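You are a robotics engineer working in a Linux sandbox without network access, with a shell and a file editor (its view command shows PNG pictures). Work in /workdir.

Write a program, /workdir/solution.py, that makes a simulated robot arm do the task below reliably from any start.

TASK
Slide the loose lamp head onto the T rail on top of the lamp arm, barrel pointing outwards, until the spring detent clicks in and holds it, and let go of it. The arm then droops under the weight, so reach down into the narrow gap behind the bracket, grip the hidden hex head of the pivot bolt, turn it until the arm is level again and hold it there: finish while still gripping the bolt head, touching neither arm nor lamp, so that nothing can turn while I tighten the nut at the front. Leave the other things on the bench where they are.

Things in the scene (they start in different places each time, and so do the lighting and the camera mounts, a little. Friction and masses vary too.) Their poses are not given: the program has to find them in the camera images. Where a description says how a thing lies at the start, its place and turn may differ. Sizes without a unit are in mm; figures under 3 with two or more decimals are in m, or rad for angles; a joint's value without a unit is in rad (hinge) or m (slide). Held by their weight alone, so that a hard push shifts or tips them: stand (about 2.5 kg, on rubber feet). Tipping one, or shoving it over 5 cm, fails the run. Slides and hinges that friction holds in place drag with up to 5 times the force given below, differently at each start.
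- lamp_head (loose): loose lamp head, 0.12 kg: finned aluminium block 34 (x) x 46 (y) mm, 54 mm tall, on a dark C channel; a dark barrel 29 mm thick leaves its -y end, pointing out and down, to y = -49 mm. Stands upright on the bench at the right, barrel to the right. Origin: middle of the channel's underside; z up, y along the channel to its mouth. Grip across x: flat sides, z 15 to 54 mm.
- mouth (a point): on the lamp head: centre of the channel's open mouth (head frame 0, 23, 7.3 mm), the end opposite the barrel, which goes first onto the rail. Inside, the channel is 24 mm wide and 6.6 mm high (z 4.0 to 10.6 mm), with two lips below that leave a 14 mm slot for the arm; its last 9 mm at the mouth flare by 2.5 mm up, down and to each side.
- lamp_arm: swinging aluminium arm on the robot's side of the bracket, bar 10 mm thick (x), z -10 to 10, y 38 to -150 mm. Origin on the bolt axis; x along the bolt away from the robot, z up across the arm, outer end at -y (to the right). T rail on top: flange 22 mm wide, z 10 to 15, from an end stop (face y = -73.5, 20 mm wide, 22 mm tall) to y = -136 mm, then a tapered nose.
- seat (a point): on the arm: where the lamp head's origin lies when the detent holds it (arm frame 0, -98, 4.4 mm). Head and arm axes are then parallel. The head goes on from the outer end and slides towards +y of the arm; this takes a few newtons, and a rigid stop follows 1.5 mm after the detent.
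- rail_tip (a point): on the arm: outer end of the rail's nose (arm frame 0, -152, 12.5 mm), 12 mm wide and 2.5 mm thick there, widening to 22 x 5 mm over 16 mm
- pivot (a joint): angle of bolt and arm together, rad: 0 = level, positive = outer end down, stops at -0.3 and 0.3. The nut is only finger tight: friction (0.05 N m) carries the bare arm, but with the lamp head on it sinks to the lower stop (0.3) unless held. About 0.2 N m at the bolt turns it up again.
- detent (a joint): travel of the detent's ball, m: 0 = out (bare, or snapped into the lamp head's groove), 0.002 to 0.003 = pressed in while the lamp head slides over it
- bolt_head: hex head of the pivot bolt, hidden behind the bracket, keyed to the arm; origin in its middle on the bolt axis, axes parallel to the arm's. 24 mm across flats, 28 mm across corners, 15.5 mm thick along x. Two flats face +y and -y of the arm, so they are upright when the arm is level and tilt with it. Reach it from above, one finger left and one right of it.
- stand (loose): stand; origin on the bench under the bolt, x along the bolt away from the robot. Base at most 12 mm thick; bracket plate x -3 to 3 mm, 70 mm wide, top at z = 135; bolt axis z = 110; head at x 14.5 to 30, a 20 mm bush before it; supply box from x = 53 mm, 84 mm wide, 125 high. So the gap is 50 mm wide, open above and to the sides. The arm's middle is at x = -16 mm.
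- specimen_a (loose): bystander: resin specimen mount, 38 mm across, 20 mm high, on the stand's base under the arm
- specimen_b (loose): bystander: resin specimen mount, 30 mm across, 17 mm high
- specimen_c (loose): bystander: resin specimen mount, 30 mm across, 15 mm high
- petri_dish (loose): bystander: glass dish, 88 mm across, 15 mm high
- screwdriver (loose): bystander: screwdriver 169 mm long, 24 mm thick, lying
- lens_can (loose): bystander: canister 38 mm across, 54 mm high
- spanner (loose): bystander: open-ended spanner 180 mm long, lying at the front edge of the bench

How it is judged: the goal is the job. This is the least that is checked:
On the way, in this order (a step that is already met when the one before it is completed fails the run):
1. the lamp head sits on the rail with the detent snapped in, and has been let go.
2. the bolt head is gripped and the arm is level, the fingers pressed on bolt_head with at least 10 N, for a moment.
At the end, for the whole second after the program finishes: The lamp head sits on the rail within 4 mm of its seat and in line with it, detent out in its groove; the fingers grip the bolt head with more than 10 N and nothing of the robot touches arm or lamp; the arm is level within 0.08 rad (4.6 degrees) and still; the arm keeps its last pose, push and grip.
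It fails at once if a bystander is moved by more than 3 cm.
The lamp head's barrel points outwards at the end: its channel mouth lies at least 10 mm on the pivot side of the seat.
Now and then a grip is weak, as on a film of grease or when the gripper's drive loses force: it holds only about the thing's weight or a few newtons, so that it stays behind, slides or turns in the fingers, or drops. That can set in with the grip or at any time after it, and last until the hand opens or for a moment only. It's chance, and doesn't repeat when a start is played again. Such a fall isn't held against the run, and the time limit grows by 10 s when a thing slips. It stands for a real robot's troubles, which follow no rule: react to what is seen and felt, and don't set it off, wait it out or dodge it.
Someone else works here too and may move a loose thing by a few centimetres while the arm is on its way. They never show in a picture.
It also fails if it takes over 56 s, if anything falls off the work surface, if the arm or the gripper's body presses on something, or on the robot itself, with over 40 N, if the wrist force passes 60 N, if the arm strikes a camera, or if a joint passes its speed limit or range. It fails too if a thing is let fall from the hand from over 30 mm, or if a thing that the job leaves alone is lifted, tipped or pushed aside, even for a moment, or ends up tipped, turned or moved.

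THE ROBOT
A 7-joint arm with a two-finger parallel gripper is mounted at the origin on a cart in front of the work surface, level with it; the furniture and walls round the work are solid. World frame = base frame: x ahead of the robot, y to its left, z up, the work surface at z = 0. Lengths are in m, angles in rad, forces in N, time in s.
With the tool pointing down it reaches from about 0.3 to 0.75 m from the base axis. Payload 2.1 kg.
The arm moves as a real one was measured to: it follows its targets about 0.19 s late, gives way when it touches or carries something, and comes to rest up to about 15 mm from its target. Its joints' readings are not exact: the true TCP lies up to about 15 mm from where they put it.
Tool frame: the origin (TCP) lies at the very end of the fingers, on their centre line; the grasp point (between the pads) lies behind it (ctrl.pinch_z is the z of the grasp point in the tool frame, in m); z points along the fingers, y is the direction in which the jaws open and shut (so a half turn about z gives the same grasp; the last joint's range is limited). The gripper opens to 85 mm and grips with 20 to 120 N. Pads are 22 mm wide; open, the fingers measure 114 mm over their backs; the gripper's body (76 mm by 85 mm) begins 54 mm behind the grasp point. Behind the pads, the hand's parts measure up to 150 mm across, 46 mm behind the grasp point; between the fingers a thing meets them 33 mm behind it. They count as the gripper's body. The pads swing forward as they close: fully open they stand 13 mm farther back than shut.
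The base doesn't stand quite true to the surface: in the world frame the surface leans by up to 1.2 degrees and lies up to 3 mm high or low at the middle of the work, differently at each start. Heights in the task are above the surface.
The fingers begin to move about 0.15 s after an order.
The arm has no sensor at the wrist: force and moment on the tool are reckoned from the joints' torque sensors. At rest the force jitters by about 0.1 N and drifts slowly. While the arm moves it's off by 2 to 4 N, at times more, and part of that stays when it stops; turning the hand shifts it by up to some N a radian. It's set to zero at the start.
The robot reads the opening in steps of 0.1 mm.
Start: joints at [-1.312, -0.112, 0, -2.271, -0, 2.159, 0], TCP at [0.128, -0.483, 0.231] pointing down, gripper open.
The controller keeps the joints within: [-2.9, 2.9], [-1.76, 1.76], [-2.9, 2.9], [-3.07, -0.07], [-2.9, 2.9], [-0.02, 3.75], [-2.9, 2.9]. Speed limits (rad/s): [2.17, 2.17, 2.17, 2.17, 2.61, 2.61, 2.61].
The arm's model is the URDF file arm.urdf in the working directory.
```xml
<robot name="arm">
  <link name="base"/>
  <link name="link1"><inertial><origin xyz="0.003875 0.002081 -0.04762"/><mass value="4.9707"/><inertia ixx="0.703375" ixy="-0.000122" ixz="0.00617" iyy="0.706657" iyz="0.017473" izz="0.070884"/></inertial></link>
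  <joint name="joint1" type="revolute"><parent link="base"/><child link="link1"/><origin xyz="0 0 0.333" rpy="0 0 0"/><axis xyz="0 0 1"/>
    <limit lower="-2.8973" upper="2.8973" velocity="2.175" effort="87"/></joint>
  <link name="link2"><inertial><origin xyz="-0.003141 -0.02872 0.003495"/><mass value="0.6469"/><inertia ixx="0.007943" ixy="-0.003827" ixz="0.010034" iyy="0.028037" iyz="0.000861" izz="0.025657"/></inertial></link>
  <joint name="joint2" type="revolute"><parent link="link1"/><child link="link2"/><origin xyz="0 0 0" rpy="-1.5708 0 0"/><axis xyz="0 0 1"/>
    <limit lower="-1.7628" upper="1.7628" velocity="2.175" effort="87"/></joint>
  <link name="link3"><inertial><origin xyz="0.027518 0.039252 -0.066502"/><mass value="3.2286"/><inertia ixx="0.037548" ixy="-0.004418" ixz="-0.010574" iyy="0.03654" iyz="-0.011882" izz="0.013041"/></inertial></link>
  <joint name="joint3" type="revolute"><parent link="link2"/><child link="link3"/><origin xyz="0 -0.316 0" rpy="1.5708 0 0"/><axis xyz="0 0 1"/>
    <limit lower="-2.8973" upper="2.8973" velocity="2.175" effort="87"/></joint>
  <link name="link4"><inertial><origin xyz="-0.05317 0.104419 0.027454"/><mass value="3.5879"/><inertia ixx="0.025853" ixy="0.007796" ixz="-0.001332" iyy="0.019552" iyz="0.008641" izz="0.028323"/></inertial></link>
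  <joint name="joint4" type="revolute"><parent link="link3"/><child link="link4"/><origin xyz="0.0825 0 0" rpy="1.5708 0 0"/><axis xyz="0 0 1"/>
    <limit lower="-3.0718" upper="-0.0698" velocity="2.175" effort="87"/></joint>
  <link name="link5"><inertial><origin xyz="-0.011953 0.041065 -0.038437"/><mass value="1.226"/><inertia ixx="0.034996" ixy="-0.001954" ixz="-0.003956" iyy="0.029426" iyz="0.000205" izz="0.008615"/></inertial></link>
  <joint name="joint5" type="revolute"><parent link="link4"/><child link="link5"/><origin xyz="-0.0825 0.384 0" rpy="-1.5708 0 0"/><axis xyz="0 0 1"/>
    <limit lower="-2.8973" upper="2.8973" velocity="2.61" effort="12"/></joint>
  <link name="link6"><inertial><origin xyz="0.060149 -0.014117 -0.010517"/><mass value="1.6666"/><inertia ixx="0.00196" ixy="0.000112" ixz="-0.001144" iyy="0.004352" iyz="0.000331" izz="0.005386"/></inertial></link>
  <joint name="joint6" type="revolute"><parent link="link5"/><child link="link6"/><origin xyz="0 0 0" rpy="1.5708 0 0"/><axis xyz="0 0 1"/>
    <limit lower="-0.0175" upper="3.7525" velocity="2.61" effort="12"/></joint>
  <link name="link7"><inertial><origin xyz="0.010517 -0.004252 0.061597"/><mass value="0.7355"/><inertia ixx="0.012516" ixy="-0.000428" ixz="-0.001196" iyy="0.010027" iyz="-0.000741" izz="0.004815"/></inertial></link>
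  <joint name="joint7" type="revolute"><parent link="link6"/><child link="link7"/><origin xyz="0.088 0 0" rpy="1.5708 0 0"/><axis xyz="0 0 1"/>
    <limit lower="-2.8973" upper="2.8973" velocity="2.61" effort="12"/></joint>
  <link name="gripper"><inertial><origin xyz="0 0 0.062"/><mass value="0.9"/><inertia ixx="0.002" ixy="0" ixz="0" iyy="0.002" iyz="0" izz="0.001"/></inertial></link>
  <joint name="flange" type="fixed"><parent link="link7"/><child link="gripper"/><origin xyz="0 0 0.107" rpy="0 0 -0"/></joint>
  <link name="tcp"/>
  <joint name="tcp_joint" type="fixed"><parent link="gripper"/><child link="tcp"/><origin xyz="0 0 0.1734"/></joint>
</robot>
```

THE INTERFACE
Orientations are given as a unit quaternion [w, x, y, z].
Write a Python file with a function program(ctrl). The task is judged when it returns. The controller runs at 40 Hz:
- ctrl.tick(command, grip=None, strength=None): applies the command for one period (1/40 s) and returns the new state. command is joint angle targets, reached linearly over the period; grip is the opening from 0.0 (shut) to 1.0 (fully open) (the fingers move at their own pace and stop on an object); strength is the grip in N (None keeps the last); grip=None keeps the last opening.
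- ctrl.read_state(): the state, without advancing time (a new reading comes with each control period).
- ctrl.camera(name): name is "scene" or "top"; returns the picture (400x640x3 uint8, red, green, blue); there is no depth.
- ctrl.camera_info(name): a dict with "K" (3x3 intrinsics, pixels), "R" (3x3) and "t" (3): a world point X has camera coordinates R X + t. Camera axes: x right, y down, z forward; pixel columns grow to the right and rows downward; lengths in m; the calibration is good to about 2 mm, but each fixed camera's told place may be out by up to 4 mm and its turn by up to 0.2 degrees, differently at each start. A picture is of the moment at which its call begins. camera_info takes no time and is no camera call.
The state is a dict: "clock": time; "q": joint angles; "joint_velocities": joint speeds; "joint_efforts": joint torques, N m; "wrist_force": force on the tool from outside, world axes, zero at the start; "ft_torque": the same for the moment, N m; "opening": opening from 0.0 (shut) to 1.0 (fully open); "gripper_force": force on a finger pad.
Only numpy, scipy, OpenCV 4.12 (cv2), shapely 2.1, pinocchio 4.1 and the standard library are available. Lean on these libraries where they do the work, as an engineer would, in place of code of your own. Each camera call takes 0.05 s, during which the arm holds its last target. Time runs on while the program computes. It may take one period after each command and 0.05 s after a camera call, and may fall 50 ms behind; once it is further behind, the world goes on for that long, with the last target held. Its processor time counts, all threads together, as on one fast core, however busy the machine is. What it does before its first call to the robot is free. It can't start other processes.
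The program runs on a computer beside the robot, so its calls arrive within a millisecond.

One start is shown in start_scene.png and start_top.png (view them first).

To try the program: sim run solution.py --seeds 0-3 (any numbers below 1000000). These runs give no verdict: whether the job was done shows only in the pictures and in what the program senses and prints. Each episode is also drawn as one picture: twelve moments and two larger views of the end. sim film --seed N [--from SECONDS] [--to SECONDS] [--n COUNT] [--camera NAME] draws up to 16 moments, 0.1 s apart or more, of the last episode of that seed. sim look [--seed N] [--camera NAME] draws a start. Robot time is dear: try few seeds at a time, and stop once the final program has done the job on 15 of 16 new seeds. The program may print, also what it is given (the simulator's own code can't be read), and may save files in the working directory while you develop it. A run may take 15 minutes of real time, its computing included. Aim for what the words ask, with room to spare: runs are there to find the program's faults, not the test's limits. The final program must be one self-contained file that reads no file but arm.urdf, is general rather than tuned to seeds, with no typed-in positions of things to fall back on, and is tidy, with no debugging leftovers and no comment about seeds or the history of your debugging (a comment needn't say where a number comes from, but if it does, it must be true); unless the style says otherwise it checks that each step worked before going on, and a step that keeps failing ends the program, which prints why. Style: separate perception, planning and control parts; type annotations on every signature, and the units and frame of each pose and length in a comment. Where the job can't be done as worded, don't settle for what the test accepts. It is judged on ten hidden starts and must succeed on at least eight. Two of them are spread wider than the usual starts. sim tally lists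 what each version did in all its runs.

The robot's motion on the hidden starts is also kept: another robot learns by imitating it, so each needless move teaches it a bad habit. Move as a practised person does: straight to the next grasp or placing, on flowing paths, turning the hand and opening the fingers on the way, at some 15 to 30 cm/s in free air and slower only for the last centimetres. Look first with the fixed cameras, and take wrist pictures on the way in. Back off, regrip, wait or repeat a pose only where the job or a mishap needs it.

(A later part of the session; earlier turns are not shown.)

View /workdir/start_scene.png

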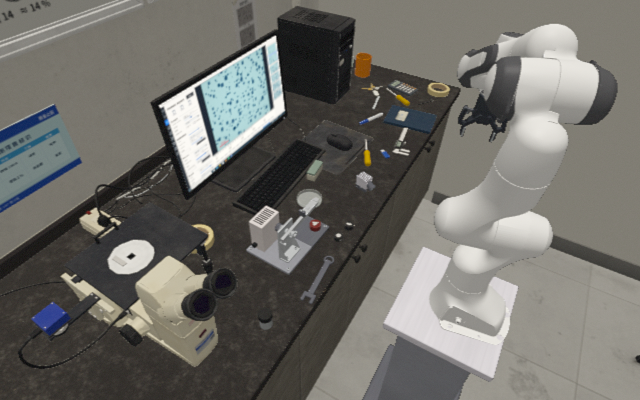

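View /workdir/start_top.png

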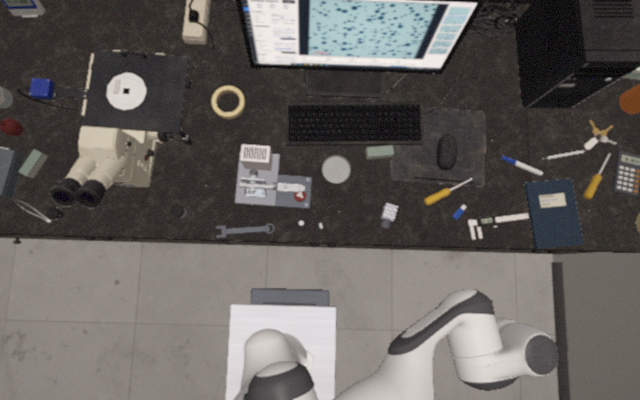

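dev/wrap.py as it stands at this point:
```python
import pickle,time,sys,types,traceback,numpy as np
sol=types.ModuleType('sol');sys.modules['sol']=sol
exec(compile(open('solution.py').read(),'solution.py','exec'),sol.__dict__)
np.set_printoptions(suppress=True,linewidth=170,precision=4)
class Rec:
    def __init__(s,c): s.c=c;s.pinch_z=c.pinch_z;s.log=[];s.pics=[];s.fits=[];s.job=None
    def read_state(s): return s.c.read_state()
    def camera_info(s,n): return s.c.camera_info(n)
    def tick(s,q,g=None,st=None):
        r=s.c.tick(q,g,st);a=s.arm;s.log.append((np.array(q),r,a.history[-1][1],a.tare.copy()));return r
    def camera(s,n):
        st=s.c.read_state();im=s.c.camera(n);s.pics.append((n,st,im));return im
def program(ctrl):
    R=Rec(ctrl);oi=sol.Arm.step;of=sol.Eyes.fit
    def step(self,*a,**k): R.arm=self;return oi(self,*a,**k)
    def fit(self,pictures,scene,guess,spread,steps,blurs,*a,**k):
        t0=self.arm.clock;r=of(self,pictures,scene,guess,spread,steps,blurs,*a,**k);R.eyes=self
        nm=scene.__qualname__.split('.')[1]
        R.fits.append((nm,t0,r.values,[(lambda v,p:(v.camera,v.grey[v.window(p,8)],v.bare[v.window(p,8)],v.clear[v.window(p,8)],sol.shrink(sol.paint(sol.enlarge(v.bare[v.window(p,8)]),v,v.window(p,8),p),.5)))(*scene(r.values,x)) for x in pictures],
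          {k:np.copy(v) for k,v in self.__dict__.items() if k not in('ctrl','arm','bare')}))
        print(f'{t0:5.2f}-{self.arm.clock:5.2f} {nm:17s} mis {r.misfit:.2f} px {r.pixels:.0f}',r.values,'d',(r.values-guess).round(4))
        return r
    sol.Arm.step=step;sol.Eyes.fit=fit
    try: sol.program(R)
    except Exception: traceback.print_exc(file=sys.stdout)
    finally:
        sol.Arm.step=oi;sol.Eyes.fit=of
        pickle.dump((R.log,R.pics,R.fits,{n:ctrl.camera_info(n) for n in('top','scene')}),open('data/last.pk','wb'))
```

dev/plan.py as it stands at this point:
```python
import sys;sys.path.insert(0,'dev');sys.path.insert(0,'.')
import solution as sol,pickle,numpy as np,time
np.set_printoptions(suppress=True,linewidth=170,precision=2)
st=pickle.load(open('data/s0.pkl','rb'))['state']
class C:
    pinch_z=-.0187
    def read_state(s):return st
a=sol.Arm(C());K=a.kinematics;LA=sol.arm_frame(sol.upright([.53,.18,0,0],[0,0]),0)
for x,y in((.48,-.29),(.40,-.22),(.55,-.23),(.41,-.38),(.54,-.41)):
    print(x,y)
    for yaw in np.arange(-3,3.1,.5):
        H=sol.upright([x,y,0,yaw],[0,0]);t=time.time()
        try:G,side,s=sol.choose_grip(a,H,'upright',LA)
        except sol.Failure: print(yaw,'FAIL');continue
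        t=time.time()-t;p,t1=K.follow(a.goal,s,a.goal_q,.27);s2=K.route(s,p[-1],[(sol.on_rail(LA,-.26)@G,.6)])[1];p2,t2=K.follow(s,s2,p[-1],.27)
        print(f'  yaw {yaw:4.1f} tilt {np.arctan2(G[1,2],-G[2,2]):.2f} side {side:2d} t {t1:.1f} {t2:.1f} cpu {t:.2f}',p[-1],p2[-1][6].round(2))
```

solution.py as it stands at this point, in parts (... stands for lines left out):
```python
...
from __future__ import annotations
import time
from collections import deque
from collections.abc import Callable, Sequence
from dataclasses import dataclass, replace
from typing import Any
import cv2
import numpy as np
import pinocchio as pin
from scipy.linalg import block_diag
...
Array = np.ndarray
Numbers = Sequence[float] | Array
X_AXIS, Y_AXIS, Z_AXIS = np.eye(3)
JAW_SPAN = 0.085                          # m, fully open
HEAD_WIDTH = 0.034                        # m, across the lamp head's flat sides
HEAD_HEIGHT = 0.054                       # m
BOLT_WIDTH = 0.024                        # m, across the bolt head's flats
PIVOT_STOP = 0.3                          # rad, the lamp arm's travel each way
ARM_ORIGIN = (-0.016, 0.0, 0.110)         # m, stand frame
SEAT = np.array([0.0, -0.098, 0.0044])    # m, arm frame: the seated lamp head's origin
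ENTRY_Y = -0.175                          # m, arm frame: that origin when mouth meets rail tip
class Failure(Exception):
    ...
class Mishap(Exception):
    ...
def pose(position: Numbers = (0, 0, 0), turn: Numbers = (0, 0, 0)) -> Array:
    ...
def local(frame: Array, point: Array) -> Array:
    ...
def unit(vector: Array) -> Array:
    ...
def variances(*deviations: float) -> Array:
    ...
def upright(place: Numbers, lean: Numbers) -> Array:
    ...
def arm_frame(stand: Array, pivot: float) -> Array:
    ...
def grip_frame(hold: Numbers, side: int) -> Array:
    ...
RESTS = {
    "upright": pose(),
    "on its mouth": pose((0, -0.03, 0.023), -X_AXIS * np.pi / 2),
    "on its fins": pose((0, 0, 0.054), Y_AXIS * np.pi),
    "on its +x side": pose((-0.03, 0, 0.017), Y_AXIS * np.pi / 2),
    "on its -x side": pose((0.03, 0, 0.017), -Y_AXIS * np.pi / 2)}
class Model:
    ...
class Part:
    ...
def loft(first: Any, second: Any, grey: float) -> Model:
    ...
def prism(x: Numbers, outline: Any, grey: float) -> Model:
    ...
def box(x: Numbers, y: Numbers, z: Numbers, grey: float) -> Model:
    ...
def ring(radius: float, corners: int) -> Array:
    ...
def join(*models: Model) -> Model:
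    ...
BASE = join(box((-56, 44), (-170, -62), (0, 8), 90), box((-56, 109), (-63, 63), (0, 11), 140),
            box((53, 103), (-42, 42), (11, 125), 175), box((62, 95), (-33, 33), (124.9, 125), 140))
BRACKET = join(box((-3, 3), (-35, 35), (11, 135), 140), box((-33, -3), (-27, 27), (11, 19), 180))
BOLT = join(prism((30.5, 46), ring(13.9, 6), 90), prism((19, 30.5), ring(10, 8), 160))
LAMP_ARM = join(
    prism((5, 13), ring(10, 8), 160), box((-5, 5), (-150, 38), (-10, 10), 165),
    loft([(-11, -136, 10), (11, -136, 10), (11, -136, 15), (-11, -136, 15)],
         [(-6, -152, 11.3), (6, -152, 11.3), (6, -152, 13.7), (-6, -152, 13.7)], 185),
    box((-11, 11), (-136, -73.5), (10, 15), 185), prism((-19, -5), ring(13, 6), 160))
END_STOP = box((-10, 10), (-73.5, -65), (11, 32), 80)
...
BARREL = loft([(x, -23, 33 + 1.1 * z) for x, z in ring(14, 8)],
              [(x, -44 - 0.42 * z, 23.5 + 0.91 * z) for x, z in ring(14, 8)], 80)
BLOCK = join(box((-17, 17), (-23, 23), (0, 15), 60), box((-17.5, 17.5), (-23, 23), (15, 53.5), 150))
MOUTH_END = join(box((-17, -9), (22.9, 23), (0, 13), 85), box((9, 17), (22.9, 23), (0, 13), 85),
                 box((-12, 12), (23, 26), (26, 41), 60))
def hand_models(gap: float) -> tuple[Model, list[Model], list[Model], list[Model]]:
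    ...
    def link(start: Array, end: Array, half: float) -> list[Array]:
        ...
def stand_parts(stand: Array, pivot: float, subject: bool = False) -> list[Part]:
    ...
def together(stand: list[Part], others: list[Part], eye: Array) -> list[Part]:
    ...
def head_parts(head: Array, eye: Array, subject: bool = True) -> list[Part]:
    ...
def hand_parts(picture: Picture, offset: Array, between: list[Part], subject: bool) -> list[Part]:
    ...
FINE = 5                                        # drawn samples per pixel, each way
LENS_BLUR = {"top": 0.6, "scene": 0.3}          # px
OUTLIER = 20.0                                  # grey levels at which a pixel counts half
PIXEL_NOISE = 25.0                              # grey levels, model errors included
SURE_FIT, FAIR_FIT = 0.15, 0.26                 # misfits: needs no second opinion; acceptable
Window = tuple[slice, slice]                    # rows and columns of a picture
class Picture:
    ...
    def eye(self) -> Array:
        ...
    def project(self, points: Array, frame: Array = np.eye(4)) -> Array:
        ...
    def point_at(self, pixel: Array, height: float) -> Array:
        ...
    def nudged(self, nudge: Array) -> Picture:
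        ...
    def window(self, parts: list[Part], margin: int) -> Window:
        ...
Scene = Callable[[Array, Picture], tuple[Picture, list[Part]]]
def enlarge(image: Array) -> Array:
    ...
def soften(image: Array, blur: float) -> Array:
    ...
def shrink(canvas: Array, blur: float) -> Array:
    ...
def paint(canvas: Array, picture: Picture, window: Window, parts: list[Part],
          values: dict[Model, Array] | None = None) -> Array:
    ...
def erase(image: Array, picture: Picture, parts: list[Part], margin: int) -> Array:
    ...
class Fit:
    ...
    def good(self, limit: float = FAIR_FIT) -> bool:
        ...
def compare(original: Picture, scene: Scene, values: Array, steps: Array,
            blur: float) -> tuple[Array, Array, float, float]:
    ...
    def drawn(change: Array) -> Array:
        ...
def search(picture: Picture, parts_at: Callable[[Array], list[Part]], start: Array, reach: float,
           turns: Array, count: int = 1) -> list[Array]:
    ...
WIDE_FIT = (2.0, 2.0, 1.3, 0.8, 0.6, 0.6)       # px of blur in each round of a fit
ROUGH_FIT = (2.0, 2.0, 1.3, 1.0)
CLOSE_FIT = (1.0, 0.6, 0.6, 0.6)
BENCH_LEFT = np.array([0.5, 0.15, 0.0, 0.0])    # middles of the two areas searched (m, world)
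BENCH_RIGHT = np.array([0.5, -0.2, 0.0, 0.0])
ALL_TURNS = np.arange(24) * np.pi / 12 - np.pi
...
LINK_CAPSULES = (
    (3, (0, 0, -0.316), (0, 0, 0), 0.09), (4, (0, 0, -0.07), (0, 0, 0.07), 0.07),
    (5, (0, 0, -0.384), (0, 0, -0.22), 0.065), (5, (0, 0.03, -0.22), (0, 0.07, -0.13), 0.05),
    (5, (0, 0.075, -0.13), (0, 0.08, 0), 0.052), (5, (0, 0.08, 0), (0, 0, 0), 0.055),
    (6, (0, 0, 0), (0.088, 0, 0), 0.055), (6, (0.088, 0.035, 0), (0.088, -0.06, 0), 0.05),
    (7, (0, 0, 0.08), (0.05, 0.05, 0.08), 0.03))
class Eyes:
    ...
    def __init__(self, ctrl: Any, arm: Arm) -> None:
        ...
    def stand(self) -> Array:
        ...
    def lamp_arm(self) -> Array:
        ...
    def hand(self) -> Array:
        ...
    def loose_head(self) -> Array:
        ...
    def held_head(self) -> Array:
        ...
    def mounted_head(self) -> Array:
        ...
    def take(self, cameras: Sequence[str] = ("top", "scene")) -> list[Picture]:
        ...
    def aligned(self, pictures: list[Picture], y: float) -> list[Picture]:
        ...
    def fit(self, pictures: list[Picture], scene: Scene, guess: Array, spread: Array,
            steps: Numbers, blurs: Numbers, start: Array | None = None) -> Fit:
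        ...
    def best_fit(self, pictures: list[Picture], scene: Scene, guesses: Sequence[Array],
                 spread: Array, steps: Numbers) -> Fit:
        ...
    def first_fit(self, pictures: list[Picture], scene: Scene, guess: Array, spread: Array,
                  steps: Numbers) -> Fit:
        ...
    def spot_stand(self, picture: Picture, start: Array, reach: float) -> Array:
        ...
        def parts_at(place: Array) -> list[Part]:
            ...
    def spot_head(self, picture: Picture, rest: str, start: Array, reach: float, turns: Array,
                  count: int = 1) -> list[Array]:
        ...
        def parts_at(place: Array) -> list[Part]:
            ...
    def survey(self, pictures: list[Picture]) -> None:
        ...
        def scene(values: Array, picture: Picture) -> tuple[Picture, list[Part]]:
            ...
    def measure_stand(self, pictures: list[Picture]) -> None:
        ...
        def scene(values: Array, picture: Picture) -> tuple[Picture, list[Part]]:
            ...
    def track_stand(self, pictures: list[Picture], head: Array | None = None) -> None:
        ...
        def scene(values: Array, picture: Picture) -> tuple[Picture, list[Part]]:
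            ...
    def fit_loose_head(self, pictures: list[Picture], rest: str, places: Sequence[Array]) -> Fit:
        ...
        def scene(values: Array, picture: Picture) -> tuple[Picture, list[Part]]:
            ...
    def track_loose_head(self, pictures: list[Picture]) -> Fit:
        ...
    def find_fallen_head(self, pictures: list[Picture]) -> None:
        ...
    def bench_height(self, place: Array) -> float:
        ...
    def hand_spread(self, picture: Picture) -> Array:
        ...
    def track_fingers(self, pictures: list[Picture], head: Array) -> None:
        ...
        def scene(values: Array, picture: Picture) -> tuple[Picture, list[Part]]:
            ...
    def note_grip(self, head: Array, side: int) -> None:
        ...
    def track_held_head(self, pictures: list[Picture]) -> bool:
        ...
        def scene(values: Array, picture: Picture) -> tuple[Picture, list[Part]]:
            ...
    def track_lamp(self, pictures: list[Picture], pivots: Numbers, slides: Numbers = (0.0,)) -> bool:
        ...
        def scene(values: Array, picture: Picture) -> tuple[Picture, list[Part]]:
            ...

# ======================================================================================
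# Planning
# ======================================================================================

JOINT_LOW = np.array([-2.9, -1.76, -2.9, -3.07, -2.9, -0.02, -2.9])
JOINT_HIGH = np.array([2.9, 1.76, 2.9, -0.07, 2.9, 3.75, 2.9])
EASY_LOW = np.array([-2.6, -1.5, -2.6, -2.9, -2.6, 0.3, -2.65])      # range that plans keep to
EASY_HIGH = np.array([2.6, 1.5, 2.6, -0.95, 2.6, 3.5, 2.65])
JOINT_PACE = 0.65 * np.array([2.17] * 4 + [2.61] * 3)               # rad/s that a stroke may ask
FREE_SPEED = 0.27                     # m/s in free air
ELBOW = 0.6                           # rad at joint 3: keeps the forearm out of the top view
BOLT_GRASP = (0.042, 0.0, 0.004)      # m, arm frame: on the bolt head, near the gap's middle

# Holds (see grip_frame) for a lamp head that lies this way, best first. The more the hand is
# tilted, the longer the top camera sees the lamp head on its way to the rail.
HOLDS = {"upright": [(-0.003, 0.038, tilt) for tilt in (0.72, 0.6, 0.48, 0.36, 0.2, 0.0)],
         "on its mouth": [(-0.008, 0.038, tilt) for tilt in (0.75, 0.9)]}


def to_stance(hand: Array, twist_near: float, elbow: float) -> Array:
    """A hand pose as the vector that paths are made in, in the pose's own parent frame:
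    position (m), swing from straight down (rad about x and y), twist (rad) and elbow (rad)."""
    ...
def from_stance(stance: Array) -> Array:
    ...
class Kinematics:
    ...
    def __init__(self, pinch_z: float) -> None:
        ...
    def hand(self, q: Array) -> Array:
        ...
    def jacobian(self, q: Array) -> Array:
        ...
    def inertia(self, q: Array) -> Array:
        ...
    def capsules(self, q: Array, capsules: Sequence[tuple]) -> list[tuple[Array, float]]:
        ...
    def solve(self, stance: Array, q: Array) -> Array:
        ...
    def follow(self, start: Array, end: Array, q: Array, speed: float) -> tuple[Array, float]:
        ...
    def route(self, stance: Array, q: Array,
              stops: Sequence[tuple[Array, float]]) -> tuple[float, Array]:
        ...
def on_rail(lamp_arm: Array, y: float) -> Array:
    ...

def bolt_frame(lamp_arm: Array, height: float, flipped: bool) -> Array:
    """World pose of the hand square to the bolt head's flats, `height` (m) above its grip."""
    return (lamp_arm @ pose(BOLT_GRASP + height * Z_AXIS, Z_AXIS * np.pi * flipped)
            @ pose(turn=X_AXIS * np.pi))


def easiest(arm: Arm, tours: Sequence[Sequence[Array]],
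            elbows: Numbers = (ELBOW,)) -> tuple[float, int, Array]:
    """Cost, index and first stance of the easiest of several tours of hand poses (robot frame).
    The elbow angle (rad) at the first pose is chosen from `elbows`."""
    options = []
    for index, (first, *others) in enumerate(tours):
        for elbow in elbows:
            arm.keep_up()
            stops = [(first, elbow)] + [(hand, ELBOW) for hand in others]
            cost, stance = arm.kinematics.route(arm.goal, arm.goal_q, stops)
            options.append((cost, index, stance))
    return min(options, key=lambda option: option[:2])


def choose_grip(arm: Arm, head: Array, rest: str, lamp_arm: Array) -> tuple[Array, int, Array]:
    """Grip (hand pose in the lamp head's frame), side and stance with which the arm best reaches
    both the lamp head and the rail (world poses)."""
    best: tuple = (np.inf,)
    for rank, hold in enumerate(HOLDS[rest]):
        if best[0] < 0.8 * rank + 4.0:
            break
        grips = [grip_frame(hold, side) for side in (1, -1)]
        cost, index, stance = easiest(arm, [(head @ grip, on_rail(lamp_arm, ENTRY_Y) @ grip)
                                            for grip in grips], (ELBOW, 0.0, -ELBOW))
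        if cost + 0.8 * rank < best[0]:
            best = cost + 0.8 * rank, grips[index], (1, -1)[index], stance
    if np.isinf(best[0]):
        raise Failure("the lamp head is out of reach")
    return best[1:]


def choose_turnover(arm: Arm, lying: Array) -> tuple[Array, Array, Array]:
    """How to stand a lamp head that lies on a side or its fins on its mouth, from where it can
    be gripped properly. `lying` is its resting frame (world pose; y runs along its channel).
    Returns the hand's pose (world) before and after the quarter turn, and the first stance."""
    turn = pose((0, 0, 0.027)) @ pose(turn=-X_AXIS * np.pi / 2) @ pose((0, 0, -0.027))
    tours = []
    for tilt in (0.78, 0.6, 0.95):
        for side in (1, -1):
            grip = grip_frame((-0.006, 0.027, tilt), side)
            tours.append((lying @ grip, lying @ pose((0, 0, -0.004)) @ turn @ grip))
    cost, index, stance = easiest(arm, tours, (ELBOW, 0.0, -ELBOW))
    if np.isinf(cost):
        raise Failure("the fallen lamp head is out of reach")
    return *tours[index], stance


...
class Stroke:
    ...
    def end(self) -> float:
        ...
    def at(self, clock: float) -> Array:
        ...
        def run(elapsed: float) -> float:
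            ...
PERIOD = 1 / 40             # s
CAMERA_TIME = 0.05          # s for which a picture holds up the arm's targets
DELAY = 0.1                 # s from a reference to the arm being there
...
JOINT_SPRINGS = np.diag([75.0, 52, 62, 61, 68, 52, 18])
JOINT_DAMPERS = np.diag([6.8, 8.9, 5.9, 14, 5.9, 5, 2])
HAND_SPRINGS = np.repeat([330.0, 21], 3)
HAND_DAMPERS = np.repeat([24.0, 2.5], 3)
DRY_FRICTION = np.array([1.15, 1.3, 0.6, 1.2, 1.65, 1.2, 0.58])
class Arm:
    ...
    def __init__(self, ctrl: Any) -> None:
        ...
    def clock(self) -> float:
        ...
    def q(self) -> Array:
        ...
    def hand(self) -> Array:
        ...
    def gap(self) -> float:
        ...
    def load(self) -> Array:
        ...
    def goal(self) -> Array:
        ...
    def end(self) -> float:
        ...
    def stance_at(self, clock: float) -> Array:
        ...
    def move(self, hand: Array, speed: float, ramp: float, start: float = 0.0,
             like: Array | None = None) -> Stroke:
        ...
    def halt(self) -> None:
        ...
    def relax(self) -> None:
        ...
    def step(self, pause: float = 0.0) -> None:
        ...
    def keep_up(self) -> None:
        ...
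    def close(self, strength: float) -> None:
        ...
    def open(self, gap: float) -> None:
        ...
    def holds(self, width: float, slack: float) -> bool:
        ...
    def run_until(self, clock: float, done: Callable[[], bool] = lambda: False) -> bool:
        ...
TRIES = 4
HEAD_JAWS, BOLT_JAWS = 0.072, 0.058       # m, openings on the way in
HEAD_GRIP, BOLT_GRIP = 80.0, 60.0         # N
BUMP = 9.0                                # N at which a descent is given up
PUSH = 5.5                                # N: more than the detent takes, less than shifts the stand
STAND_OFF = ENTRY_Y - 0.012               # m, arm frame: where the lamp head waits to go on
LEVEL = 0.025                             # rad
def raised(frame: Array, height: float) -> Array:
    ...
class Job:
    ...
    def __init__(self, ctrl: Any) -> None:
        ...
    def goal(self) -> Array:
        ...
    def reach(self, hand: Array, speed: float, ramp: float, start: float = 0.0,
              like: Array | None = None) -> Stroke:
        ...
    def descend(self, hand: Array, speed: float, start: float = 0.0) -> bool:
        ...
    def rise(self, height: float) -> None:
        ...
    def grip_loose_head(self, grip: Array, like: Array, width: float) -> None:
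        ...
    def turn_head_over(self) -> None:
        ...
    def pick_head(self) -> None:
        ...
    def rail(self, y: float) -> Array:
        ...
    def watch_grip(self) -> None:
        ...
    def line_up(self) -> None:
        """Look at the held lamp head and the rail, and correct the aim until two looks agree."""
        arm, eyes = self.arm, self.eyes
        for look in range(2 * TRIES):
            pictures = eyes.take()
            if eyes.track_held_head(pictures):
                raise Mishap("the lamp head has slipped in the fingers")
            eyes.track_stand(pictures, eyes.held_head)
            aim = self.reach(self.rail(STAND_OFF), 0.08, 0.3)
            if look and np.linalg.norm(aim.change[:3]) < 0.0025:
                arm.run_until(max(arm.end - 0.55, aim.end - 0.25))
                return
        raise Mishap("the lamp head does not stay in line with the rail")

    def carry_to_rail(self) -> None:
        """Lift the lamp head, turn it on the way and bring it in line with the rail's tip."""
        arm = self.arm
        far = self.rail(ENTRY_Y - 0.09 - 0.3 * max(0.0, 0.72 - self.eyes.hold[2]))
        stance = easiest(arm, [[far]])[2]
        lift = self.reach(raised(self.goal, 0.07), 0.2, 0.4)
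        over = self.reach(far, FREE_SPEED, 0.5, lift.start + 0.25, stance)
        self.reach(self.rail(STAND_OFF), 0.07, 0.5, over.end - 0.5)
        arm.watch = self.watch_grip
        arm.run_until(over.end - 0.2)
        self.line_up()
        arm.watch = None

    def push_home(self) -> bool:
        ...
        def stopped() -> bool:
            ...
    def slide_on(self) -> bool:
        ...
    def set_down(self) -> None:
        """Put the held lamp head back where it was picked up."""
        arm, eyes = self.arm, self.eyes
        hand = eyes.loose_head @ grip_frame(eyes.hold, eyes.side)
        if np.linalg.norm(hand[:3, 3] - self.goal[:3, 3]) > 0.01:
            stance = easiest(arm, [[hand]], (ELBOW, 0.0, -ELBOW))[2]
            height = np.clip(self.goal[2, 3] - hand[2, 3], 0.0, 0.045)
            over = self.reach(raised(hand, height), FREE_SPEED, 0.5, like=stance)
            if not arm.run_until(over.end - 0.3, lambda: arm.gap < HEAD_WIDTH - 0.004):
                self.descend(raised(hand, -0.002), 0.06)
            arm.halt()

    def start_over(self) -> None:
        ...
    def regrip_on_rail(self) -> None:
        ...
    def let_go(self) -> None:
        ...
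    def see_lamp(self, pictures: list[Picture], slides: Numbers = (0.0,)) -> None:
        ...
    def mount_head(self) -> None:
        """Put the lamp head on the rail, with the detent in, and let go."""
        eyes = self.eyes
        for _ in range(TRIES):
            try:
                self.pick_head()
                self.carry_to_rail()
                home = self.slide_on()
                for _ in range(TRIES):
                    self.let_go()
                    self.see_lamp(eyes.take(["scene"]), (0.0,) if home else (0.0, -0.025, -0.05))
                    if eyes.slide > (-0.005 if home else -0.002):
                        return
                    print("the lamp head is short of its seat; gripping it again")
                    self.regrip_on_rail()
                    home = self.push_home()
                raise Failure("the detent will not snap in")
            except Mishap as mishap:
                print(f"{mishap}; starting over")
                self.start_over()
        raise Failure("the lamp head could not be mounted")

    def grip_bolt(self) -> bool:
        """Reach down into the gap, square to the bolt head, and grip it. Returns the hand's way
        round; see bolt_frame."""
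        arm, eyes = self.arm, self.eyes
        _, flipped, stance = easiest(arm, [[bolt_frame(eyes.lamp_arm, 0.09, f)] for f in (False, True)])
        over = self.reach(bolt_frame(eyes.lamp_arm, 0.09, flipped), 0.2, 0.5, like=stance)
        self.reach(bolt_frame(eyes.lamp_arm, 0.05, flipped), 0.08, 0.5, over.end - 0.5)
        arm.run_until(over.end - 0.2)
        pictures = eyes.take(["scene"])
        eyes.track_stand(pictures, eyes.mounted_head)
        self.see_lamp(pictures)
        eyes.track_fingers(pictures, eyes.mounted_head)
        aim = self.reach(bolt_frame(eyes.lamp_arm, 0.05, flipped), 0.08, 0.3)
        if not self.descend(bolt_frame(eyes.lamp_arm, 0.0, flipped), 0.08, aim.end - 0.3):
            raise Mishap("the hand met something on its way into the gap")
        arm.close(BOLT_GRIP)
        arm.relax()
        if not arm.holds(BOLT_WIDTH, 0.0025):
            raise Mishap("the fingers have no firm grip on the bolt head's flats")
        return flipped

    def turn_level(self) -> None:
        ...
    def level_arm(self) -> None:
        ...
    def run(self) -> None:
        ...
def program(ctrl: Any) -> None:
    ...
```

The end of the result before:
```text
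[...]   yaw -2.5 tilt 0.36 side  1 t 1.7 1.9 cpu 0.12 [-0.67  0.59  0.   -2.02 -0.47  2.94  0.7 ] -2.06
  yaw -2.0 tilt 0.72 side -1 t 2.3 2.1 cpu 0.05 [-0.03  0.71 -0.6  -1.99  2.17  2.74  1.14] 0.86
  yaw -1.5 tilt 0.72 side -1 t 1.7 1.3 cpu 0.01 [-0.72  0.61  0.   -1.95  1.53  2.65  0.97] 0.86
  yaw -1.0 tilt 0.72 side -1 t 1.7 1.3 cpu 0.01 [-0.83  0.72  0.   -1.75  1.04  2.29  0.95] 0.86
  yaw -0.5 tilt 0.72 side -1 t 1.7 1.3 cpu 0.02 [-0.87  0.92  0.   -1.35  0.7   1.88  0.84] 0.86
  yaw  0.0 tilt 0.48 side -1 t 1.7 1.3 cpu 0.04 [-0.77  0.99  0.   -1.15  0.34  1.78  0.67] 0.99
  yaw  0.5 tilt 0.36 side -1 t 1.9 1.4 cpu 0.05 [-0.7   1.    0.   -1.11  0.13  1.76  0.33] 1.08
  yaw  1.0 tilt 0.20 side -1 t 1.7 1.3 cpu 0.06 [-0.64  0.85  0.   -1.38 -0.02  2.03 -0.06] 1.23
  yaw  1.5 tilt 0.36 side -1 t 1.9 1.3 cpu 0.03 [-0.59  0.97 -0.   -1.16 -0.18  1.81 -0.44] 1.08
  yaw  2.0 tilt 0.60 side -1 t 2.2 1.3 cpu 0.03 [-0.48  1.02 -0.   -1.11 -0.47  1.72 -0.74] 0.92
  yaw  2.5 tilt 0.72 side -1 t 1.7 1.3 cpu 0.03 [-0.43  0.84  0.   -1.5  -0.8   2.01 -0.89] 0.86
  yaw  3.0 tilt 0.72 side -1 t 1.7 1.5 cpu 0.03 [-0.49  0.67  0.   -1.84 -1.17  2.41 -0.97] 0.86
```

```bash
cd /workdir; cat > dev/ed.py <<'E'
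s=open('solution.py').read()
def rep(a,b):
    global s
    assert s.count(a)==1,(s.count(a),a);s=s.replace(a,b)
def sec(a,b,new):
    global s
    i=s.index(a);j=s.index(b,i) if b else len(s);s=s[:i]+new+s[j:]
def save(): open('solution.py','w').write(s)
E
python - <<'E'
exec(open('dev/ed.py').read())
rep('''# Holds (see grip_frame) for a lamp head that lies this way, best first. The more the hand is
# tilted, the longer the top camera sees the lamp head on its way to the rail.
HOLDS = {"upright": [(-0.003, 0.038, tilt) for tilt in (0.72, 0.6, 0.48, 0.36, 0.2, 0.0)],''','''VIEW_TILT = 0.72                      # rad: lets the top camera see past the hand, near the rail

# Holds (see grip_frame) for a lamp head that lies this way, best first.
HOLDS = {"upright": [(-0.003, 0.038, tilt) for tilt in (VIEW_TILT, 0.5, 0.25, 0.0)],''')
rep("(ELBOW, 0.0, -ELBOW))\n    if np.isinf(cost)","ELBOWS)\n    if np.isinf(cost)")
rep("(ELBOW, 0.0, -ELBOW))[2]","ELBOWS)[2]")
rep("out of the top view\n","out of the top view\nELBOWS = (ELBOW, 0.0, -ELBOW)         # rad, the choice where the view does not matter\n")
rep("-2.9, -2.6, 0.3, -2.65])      #","-2.9, -1.7, 0.3, -2.65])      #")
rep("-0.95, 2.6, 3.5, 2.65])","-1.05, 1.7, 3.5, 2.65])")
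sec('def easiest','def choose_turnover','''def easiest(arm: Arm, tours: Sequence[Sequence[Array]], elbows: Numbers = (ELBOW,),
            handicap: float = 0.0) -> tuple[int, Array]:
    """Index and first stance of the easiest of several tours of hand poses (robot frame; the few
    mm to the world frame do not matter here). The elbow angle (rad) at the first pose is chosen
    from `elbows`, and each tour counts `handicap` (s) more than the one before it."""
    options = []
    for index, (first, *others) in enumerate(tours):
        for elbow in elbows:
            arm.keep_up()
            stops = [(first, elbow)] + [(hand, ELBOW) for hand in others]
            cost, stance = arm.kinematics.route(arm.goal, arm.goal_q, stops)
            options.append((cost + handicap * index, index, stance))
    cost, index, stance = min(options, key=lambda option: option[:2])
    if np.isinf(cost):
        raise Failure("the next pose is out of the arm's reach")
    return index, stance


def choose_grip(arm: Arm, head: Array, rest: str, lamp_arm: Array) -> tuple[Array, int, Array]:
    """Grip (hand pose in the lamp head's frame), side and stance with which the arm best reaches
    both the lamp head and the rail (world poses)."""
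    grips = [(grip_frame(hold, side), side) for hold in HOLDS[rest] for side in (-1, 1)]
    tours = [(head @ grip, on_rail(lamp_arm, ENTRY_Y) @ grip) for grip, _ in grips]
    index, stance = easiest(arm, tours, ELBOWS, 0.3)
    return *grips[index], stance


''')
rep('''    cost, index, stance = easiest(arm, tours, ELBOWS)
    if np.isinf(cost):
        raise Failure("the fallen lamp head is out of reach")
''','''    index, stance = easiest(arm, tours, ELBOWS, 0.2)
''')
s=s.replace("]])[2]","]])[1]").replace("ELBOWS)[2]","ELBOWS)[1]").replace("_, flipped, stance = easiest","flipped, stance = easiest")
rep('''        far = self.rail(ENTRY_Y - 0.09 - 0.3 * max(0.0, 0.72 - self.eyes.hold[2]))
''','''        eyes = self.eyes
        far = on_rail(eyes.lamp_arm, ENTRY_Y - 0.075) @ grip_frame((*eyes.hold[:2], VIEW_TILT), eyes.side)
''')
rep("self.reach(self.rail(STAND_OFF), 0.07, 0.5, over.end - 0.5)","self.reach(self.rail(STAND_OFF), 0.075, 0.5, over.end - 0.5)")
rep('''            if look and np.linalg.norm(aim.change[:3]) < 0.0025:''','''            near = np.linalg.norm(pictures[-1].hand[:3, 3] - arm.goal[:3]) < 0.04
            if look and near and np.linalg.norm(aim.change[:3]) < 0.0025:''')
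save()
E
sed -i 's/on_rail(LA,-.26)@G/on_rail(LA,-.25)@sol.grip_frame((-.003,.038,.72),side)/' dev/plan.py; python dev/plan.py | awk '!/tilt 0.72/ || $10>1.9 || $9>2.1'
python - <<'E'
s=open('dev/wrap.py').read()
s=s.replace("""        print(f'{t0:5.2f}""","""        if blurs[-1]<1 or len(blurs)==1 and r.misfit>.14: print(f'{t0:5.2f}""")
open('dev/wrap.py','w').write(s)
E
cat > dev/r.sh <<'E'
#!/bin/bash
cd /workdir
for s in "$@"; do sim run ${W:-dev/wrap.py} --seeds $s | grep -v -e '^1 run' -e printed: | awk '/measure_stand|survey/{if(l&&k!=$3)print l;l=$0;k=$3;next} {if(l)print l; l=""; print}' | cut -c1-210; mv data/last.pk data/r$s.pk; done
E
dev/r.sh 3 6 8
```

```text
0.48 -0.29
  yaw -3.0 tilt 0.50 side -1 t 1.7 1.8 cpu 0.12 [-0.49  0.39  0.   -2.28 -1.22  2.72 -1.08] 0.87
  yaw -2.5 tilt -0.00 side  1 t 1.7 1.7 cpu 0.07 [-0.54  0.42  0.   -2.19 -0.    2.61  0.39] -2.28
  yaw -2.0 tilt 0.25 side  1 t 1.7 1.4 cpu 0.06 [-0.53  0.37  0.   -2.39  0.19  3.01 -0.28] -2.28
  yaw -1.5 tilt 0.50 side -1 t 1.7 1.5 cpu 0.04 [-0.52  0.38  0.   -2.31  1.48  2.87  1.13] 0.87
  yaw -1.0 tilt 0.72 side -1 t 1.7 0.9 cpu 0.04 [-1.32  0.53  0.6  -2.25  1.    2.64  0.86] 0.87
  yaw -0.5 tilt 0.72 side -1 t 1.7 0.9 cpu 0.07 [-0.79  0.58  0.   -1.96  0.83  2.12  0.68] 0.87
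  yaw  0.0 tilt 0.72 side -1 t 1.7 0.9 cpu 0.07 [-1.26  0.85  0.6  -1.67  0.09  1.92  0.8 ] 0.87
  yaw  0.5 tilt 0.72 side -1 t 1.7 0.9 cpu 0.06 [-0.67  0.9   0.   -1.35  0.26  1.57  0.31] 0.87
  yaw  1.0 tilt 0.72 side -1 t 1.8 0.9 cpu 0.06 [-0.55  0.97  0.   -1.21  0.01  1.46  0.02] 0.87
  yaw  1.5 tilt 0.72 side -1 t 1.7 0.9 cpu 0.03 [-0.43  0.91  0.   -1.32 -0.24  1.55 -0.28] 0.87
  yaw  2.0 tilt 0.72 side -1 t 1.7 1.0 cpu 0.04 [-0.34  0.76  0.   -1.61 -0.49  1.79 -0.52] 0.87
  yaw  2.5 tilt 0.72 side -1 t 1.7 1.0 cpu 0.12 [-0.3   0.6   0.   -1.93 -0.79  2.08 -0.67] 0.87
  yaw  3.0 tilt 0.72 side -1 t 1.7 1.5 cpu 0.11 [-0.34  0.46  0.   -2.19 -1.22  2.38 -0.73] 0.87
0.4 -0.22
  yaw -3.0 tilt 0.50 side -1 t 1.6 2.3 cpu 0.10 [ 0.16  0.25 -0.6  -2.58 -1.29  2.85 -0.88] 0.87
  yaw -2.5 tilt -0.00 side  1 t 1.6 2.0 cpu 0.07 [-0.5   0.21  0.   -2.55 -0.    2.76  0.43] -2.28
  yaw -2.0 tilt -0.00 side  1 t 1.6 1.7 cpu 0.05 [-0.5   0.21  0.   -2.55 -0.    2.76 -0.07] -2.28
  yaw -1.5 tilt 0.25 side  1 t 1.6 1.1 cpu 0.03 [-1.13  0.23  0.6  -2.69  0.31  3.08 -0.93] -2.28
  yaw -1.0 tilt 0.72 side -1 t 1.6 0.8 cpu 0.04 [-1.33  0.31  0.6  -2.54  1.31  2.6   0.58] 0.87
  yaw -0.5 tilt 0.72 side -1 t 1.6 0.8 cpu 0.06 [-1.39  0.44  0.6  -2.36  0.66  2.38  0.7 ] 0.87
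  yaw  0.0 tilt 0.72 side -1 t 1.6 0.8 cpu 0.06 [-1.34  0.59  0.6  -2.12  0.22  2.1   0.67] 0.87
  yaw  0.5 tilt 0.72 side -1 t 1.6 0.8 cpu 0.06 [-1.2   0.71  0.6  -1.9  -0.07  1.84  0.52] 0.87
  yaw  1.0 tilt 0.72 side -1 t 1.6 0.8 cpu 0.05 [-1.05  0.76  0.6  -1.79 -0.31  1.68  0.29] 0.87
  yaw  1.5 tilt 0.72 side -1 t 1.6 0.8 cpu 0.03 [-0.93  0.73  0.6  -1.83 -0.54  1.66  0.04] 0.87
  yaw  2.0 tilt 0.72 side -1 t 1.6 0.8 cpu 0.04 [-0.84  0.63  0.6  -2.   -0.77  1.77 -0.2 ] 0.87
  yaw  2.5 tilt 0.72 side -1 t 1.6 1.1 cpu 0.11 [-0.22  0.41  0.   -2.27 -0.81  2.15 -0.52] 0.87
  yaw  3.0 tilt 0.72 side -1 t 1.6 1.7 cpu 0.11 [-0.25  0.29  0.   -2.49 -1.27  2.39 -0.55] 0.87
0.55 -0.23
  yaw -3.0 tilt 0.72 side -1 t 2.0 1.7 cpu 0.12 [-0.23  0.5   0.   -2.13 -1.32  2.46 -0.8 ] 0.87
  yaw -2.5 tilt -0.00 side  1 t 2.0 1.8 cpu 0.09 [-0.39  0.49  0.   -2.05 -0.    2.55  0.54] -2.28
  yaw -2.0 tilt 0.25 side  1 t 2.0 2.0 cpu 0.06 [-0.4   0.44  0.   -2.28 -0.04  2.96  0.07] -2.28
  yaw -1.5 tilt 0.25 side -1 t 2.0 0.9 cpu 0.04 [-0.39  0.44  0.   -2.23  0.43  2.88  2.28] 0.87
  yaw -1.0 tilt 0.72 side -1 t 2.0 0.7 cpu 0.04 [-1.11  0.57  0.6  -2.19  1.11  2.74  0.91] 0.87
  yaw -0.5 tilt 0.72 side -1 t 2.0 0.7 cpu 0.06 [-1.18  0.71  0.6  -1.96  0.49  2.38  1.01] 0.87
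  yaw  0.0 tilt 0.72 side -1 t 2.0 0.7 cpu 0.06 [-1.1   0.9   0.6  -1.61  0.13  1.96  0.9 ] 0.87
  yaw  0.5 tilt 0.72 side -1 t 2.0 0.9 cpu 0.06 [-0.93  1.09  0.6  -1.2  -0.13  1.56  0.66] 0.87
  yaw  1.0 tilt 0.50 side -1 t 2.0 0.7 cpu 0.05 [-0.43  0.85  0.   -1.38  0.07  1.73  0.12] 0.87
  yaw  1.5 tilt 0.50 side -1 t 2.0 0.8 cpu 0.03 [-0.34  0.84  0.   -1.41 -0.13  1.76 -0.21] 0.87
  yaw  2.0 tilt 0.72 side -1 t 2.1 1.1 cpu 0.05 [-0.22  0.92 -0.   -1.31 -0.41  1.62 -0.5 ] 0.87
  yaw  2.5 tilt 0.72 side -1 t 2.0 1.1 cpu 0.12 [-0.17  0.73  0.   -1.69 -0.68  1.94 -0.68] 0.87
  yaw  3.0 tilt 0.72 side -1 t 2.0 1.4 cpu 0.12 [-0.18  0.57  0.   -2.01 -1.05  2.28 -0.78] 0.87
0.41 -0.38
  yaw -3.0 tilt 0.50 side -1 t 1.4 2.8 cpu 0.10 [-0.16  0.45 -0.6  -2.35 -1.12  3.04 -1.27] 0.87
  yaw -2.5 tilt 0.25 side  1 t 1.4 2.5 cpu 0.06 [-0.77  0.37  0.   -2.39 -0.29  3.    0.43] -2.28
  yaw -2.0 tilt 0.25 side  1 t 1.4 1.3 cpu 0.05 [-0.72  0.37 -0.   -2.38  0.43  2.97 -0.7 ] -2.28
  yaw -1.5 tilt 0.72 side -1 t 1.4 1.3 cpu 0.04 [-0.87  0.4   0.   -2.31  1.64  2.58  0.7 ] 0.87
  yaw -1.0 tilt 0.72 side -1 t 1.4 1.3 cpu 0.05 [-0.97  0.49  0.   -2.13  1.08  2.3   0.72] 0.87
  yaw -0.5 tilt 0.72 side -1 t 1.4 1.3 cpu 0.07 [-0.99  0.64  0.   -1.85  0.69  1.99  0.63] 0.87
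  yaw  0.0 tilt 0.72 side -1 t 1.4 1.3 cpu 0.06 [-0.93  0.81  0.   -1.53  0.41  1.71  0.45] 0.87
  yaw  0.5 tilt 0.72 side -1 t 1.4 1.3 cpu 0.06 [-0.83  0.93  0.   -1.28  0.16  1.51  0.2 ] 0.87
  yaw  1.0 tilt 0.72 side -1 t 1.5 1.3 cpu 0.06 [-0.7   0.95 -0.   -1.24 -0.09  1.48 -0.11] 0.87
  yaw  1.5 tilt 0.72 side -1 t 1.4 1.3 cpu 0.04 [-0.59  0.85  0.   -1.44 -0.34  1.64 -0.39] 0.87
  yaw  2.0 tilt 0.72 side -1 t 1.4 1.3 cpu 0.04 [-0.52  0.69  0.   -1.75 -0.6   1.91 -0.59] 0.87
  yaw  2.5 tilt 0.72 side -1 t 1.4 1.3 cpu 0.12 [-0.51  0.53  0.   -2.06 -0.95  2.21 -0.7 ] 0.87
  yaw  3.0 tilt 0.72 side -1 t 1.4 1.7 cpu 0.12 [-0.01  0.5  -0.6  -2.29 -1.24  2.73 -0.79] 0.87
0.54 -0.41
  yaw -3.0 tilt 0.72 side -1 t 1.7 1.8 cpu 0.11 [-0.56  0.62  0.   -1.94 -1.46  2.61 -0.98] 0.87
  yaw -2.5 tilt 0.25 side  1 t 1.7 1.9 cpu 0.09 [-0.65  0.6   0.   -1.95 -0.2   2.79  0.46] -2.28
  yaw -2.0 tilt 0.50 side -1 t 1.7 1.7 cpu 0.06 [-0.02  0.72 -0.6  -1.96  1.54  2.78  1.74] 0.87
  yaw -1.5 tilt 0.72 side -1 t 1.7 1.3 cpu 0.05 [-0.72  0.61  0.   -1.95  1.53  2.65  0.97] 0.87
  yaw -1.0 tilt 0.72 side -1 t 1.7 1.3 cpu 0.05 [-0.83  0.72  0.   -1.75  1.04  2.29  0.95] 0.87
  yaw -0.5 tilt 0.72 side -1 t 1.7 1.3 cpu 0.07 [-0.87  0.92  0.   -1.35  0.7   1.88  0.84] 0.87
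  yaw  0.0 tilt 0.50 side -1 t 1.8 1.3 cpu 0.06 [-0.78  1.01  0.   -1.12  0.35  1.75  0.66] 0.87
  yaw  0.5 tilt 0.25 side -1 t 1.7 1.3 cpu 0.06 [-0.68  0.88  0.   -1.32  0.1   1.97  0.34] 0.87
  yaw  1.0 tilt 0.25 side -1 t 1.7 1.3 cpu 0.05 [-0.64  0.9   0.   -1.28 -0.02  1.93 -0.06] 0.87
  yaw  1.5 tilt 0.25 side -1 t 1.7 1.3 cpu 0.04 [-0.61  0.86  0.   -1.35 -0.14  2.   -0.46] 0.87
  yaw  2.0 tilt 0.50 side -1 t 1.9 1.3 cpu 0.04 [-0.51  0.94 -0.   -1.24 -0.41  1.85 -0.76] 0.87
  yaw  2.5 tilt 0.72 side -1 t 1.7 1.3 cpu 0.12 [-0.43  0.84  0.   -1.5  -0.8   2.01 -0.89] 0.87
  yaw  3.0 tilt 0.72 side -1 t 1.7 1.5 cpu 0.12 [-0.49  0.67  0.   -1.84 -1.17  2.41 -0.97] 0.87
seed 3: ran (20.34 s, 0.44 s of it while the program computed)
  peaks (forces smoothed over 0.04 s; joint_speed as a share of its limit): {'wrist_N': 11.06, 'joint_speed': 0.6}; upsets: ['lamp_head was moved 25 mm at 1.4 s']
     0.10- 0.10 survey            mis 0.08 px 887 [ 0.5039 -0.3088  0.0011 -0.0446 -0.0039  0.0005] d [-0.0008  0.0044  0.0011 -0.0446 -0.0039  0.0005]
     0.72- 0.89 measure_stand     mis 0.08 px 8331 [ 0.4967  0.1296 -0.0028  0.0266  0.0042 -0.0215 -0.0348 -0.0032 -0.0007] d [ 0.0034  0.0018 -0.0028 -0.0234  0.0042 -0.0215 -0.0348  0.0007 -0.0012]
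     2.37- 2.44 fit_loose_head    mis 0.09 px 879 [ 0.4916 -0.2879 -0.0206] d [-0.0002  0.0014 -0.0001]
     2.44- 2.54 track_fingers     mis 0.08 px 486 [0.0048 0.002  0.0033] d [0.0048 0.002  0.0033]
     2.74- 2.82 fit_loose_head    mis 0.09 px 853 [ 0.4916 -0.2881 -0.0157] d [0.     0.     0.0048]
     2.82- 2.92 track_fingers     mis 0.07 px 491 [0.0049 0.0017 0.003 ] d [ 0.0001 -0.0003 -0.0003]
    the grip on the lamp head gave way; starting over
     6.77- 6.77 fit_loose_head    mis 0.13 px 845 [ 0.4914 -0.2896 -0.004 ] d [-0.      0.0002 -0.0051]
     7.38- 7.46 fit_loose_head    mis 0.13 px 850 [ 0.4914 -0.2896 -0.0063] d [-0.      0.0003 -0.0014]
     7.46- 7.56 track_fingers     mis 0.08 px 480 [0.0047 0.0017 0.0035] d [-0.0001  0.      0.0005]
     7.78- 7.86 fit_loose_head    mis 0.13 px 857 [ 0.4913 -0.2896  0.0027] d [-0.0001  0.0003 -0.0043]
     7.86- 7.96 track_fingers     mis 0.07 px 471 [0.0045 0.0021 0.0034] d [-0.0002  0.0004 -0.0001]
    10.66-10.86 track_held_head   mis 0.14 px 858 [ 0.0027  0.0016  0.0008 -0.0027  0.0409  0.7176] d [-0.0018 -0.0006 -0.0026  0.0005  0.0018 -0.0021]
    11.01-11.21 track_held_head   mis 0.12 px 823 [ 0.0021  0.0028  0.0016 -0.002   0.0413  0.725 ] d [-0.0007  0.0012  0.0008  0.0008  0.0004  0.0074]
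    13.83-13.83 track_lamp        mis 0.12 px 905 [0.008  0.0014] d [0.0045 0.0006]
    14.56-14.61 track_lamp        mis 0.13 px 862 [ 0.2961 -0.0022] d [0.002  0.0001]
    15.86-15.88 track_lamp        mis 0.11 px 886 [ 0.2975 -0.0021] d [ 0.0074 -0.0005]
    15.88-15.93 track_fingers     mis 0.11 px 345 [-0.0001  0.0055 -0.0006] d [-0.0021  0.0027 -0.0022]
    18.83-18.83 track_lamp        mis 0.08 px 587 [ 0.0153 -0.0006] d [0.0016 0.0003]
    holding: lamp arm +0.9 degrees from level, lamp head -0.6 mm from its seat, grip 61 N
seed 3 drawn, picture: /workdir/pics/film_22_3.png
seed 6: ran (30.89 s, 0.62 s of it while the program computed)
  peaks (forces smoothed over 0.04 s; joint_speed as a share of its limit): {'wrist_N': 9.12, 'joint_speed': 0.66}
     0.10- 0.10 survey            mis 0.08 px 796 [ 0.4914 -0.3115  0.0004 -2.6368 -0.0053 -0.0002] d [ 0.0016  0.0021  0.0004 -0.0188 -0.0053 -0.0002]
     0.88- 1.08 measure_stand     mis 0.10 px 8578 [ 0.5258  0.2074 -0.0005 -0.0351  0.0042  0.0093  0.0664 -0.0064 -0.0026] d [-0.0019 -0.0012 -0.0005  0.0149  0.0042  0.0093  0.0664 -0.0011 -0.0023]
     2.38- 2.43 fit_loose_head    mis 0.10 px 326 [ 0.4909 -0.3114 -2.6415] d [ 0.0003 -0.0007 -0.0036]
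     2.43- 2.51 track_fingers     mis 0.07 px 170 [ 0.0036  0.0069 -0.    ] d [ 0.0036  0.0069 -0.    ]
     2.71- 2.73 fit_loose_head    mis 0.10 px 327 [ 0.4909 -0.3114 -2.6407] d [ 0.0004 -0.0006 -0.0034]
     2.73- 2.81 track_fingers     mis 0.05 px 165 [0.0029 0.008  0.0008] d [-0.0007  0.0011  0.0008]
    the grip on the lamp head gave way; starting over
    10.58-10.58 fit_loose_head    mis 0.11 px 330 [ 0.4903 -0.3082 -2.6726] d [-0.0002  0.0001 -0.0113]
    11.37-11.42 fit_loose_head    mis 0.11 px 330 [ 0.4903 -0.3082 -2.6698] d [-0.     -0.0001 -0.004 ]
    11.42-11.49 track_fingers     mis 0.08 px 141 [0.0026 0.0068 0.0005] d [-0.0002 -0.0012 -0.0003]
    11.69-11.74 fit_loose_head    mis 0.11 px 330 [ 0.4903 -0.3081 -2.6719] d [-0.0001  0.     -0.006 ]
    11.74-11.82 track_fingers     mis 0.06 px 119 [0.0019 0.0066 0.0006] d [-0.0008 -0.0002  0.0001]
    the grip on the lamp head gave way; starting over
    15.69-15.69 fit_loose_head    mis 0.12 px 322 [ 0.4874 -0.3091 -2.7116] d [ 0.0001 -0.0004 -0.0105]
    16.31-16.36 fit_loose_head    mis 0.12 px 322 [ 0.4875 -0.3091 -2.7132] d [ 0.     -0.0004  0.0002]
    16.36-16.43 track_fingers     mis 0.07 px 112 [0.0015 0.0059 0.0006] d [-0.0004 -0.0007 -0.    ]
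    16.63-16.68 fit_loose_head    mis 0.12 px 322 [ 0.4875 -0.3092 -2.7128] d [ 0.0001 -0.0003 -0.0005]
    16.68-16.76 track_fingers     mis 0.05 px 115 [0.0016 0.0052 0.0008] d [ 0.0001 -0.0007  0.0002]
    20.66-20.86 track_held_head   mis 0.13 px 909 [ 0.0007  0.0041  0.0024 -0.0074  0.0356  0.2185] d [-0.0009 -0.0012  0.0016 -0.0052 -0.003  -0.0327]
    21.01-21.21 track_held_head   mis 0.11 px 551 [-0.0004  0.0043  0.0013 -0.0077  0.0354  0.2099] d [-0.0011  0.0002 -0.001  -0.0003 -0.0003 -0.0086]
    23.76-23.76 track_lamp        mis 0.14 px 943 [0.0938 0.0005] d [-0.0032  0.0002]
    24.53-24.58 track_lamp        mis 0.14 px 929 [ 0.2491 -0.0024] d [0.002  0.0002]
    26.16-26.26 track_stand       mis 0.15 px 4272 [ 0.5258  0.2076 -0.038   0.2878] d [ 0.      0.0001 -0.001   0.0024]
    26.41-26.46 track_lamp        mis 0.12 px 976 [ 0.2905 -0.0023] d [ 0.0013 -0.    ]
    26.46-26.51 track_fingers     mis 0.15 px 330 [-0.0033  0.0064 -0.0028] d [-0.0029  0.0021 -0.0042]
    29.38-29.38 track_lamp        mis 0.11 px 669 [ 0.0156 -0.0008] d [ 0.0016 -0.0001]
    holding: lamp arm +0.9 degrees from level, lamp head -0.8 mm from its seat, grip 59 N
seed 6 drawn, picture: /workdir/pics/film_23_6.png
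seed 8: ran (14.28 s, 0.31 s of it while the program computed)
  peaks (forces smoothed over 0.04 s; joint_speed as a share of its limit): {'wrist_N': 8.17, 'joint_speed': 0.62}; upsets: ['lamp_head was moved 16 mm at 1.9 s']
     0.10- 0.10 survey            mis 0.04 px 944 [ 0.5216 -0.3171  0.0025 -0.5922  0.0002 -0.001 ] d [-0.0012  0.0045  0.0025 -0.0686  0.0002 -0.001 ]
     0.86- 1.06 measure_stand     mis 0.09 px 8461 [ 0.5527  0.1867 -0.0016  0.0881 -0.0003  0.004  -0.0142 -0.0001 -0.0029] d [ 0.0004 -0.0012 -0.0016 -0.0119 -0.0003  0.004  -0.0142 -0.0002 -0.002 ]
     2.46- 2.53 fit_loose_head    mis 0.07 px 945 [ 0.5302 -0.3034 -0.5871] d [0.0001 0.0001 0.0087]
     2.53- 2.63 track_fingers     mis 0.05 px 519 [0.002  0.0025 0.0043] d [0.002  0.0025 0.0043]
     2.86- 2.96 fit_loose_head    mis 0.06 px 880 [ 0.5302 -0.3035 -0.5778] d [-0.0001 -0.0003  0.0081]
     2.96- 3.06 track_fingers     mis 0.06 px 511 [0.0019 0.0026 0.0054] d [-0.0001  0.0001  0.001 ]
     6.01- 6.21 track_held_head   mis 0.13 px 901 [ 0.001   0.0027  0.0037 -0.0046  0.0382  0.7271] d [-0.0009  0.     -0.0017 -0.0011 -0.0014  0.0066]
     6.36- 6.56 track_held_head   mis 0.12 px 896 [ 0.001   0.0024  0.0028 -0.0044  0.0379  0.7225] d [-0.     -0.0003 -0.0008  0.0003 -0.0003 -0.0046]
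     9.18- 9.18 track_lamp        mis 0.11 px 925 [0.0099 0.0011] d [ 0.0041 -0.0002]
     9.91- 9.96 track_lamp        mis 0.11 px 975 [ 0.0088 -0.    ] d [-0.0017 -0.0001]
    11.11-11.16 track_lamp        mis 0.09 px 1002 [0.005  0.0001] d [-0.0046  0.0002]
    11.16-11.23 track_fingers     mis 0.11 px 295 [-0.0048  0.0056  0.0012] d [-0.0058  0.0032 -0.0016]
    12.83-12.83 track_lamp        mis 0.09 px 652 [ 0.0105 -0.0006] d [-0.0023 -0.0001]
    holding: lamp arm +0.6 degrees from level, lamp head -0.6 mm from its seat, grip 60 N
seed 8 drawn, picture: /workdir/pics/film_24_8.png
```

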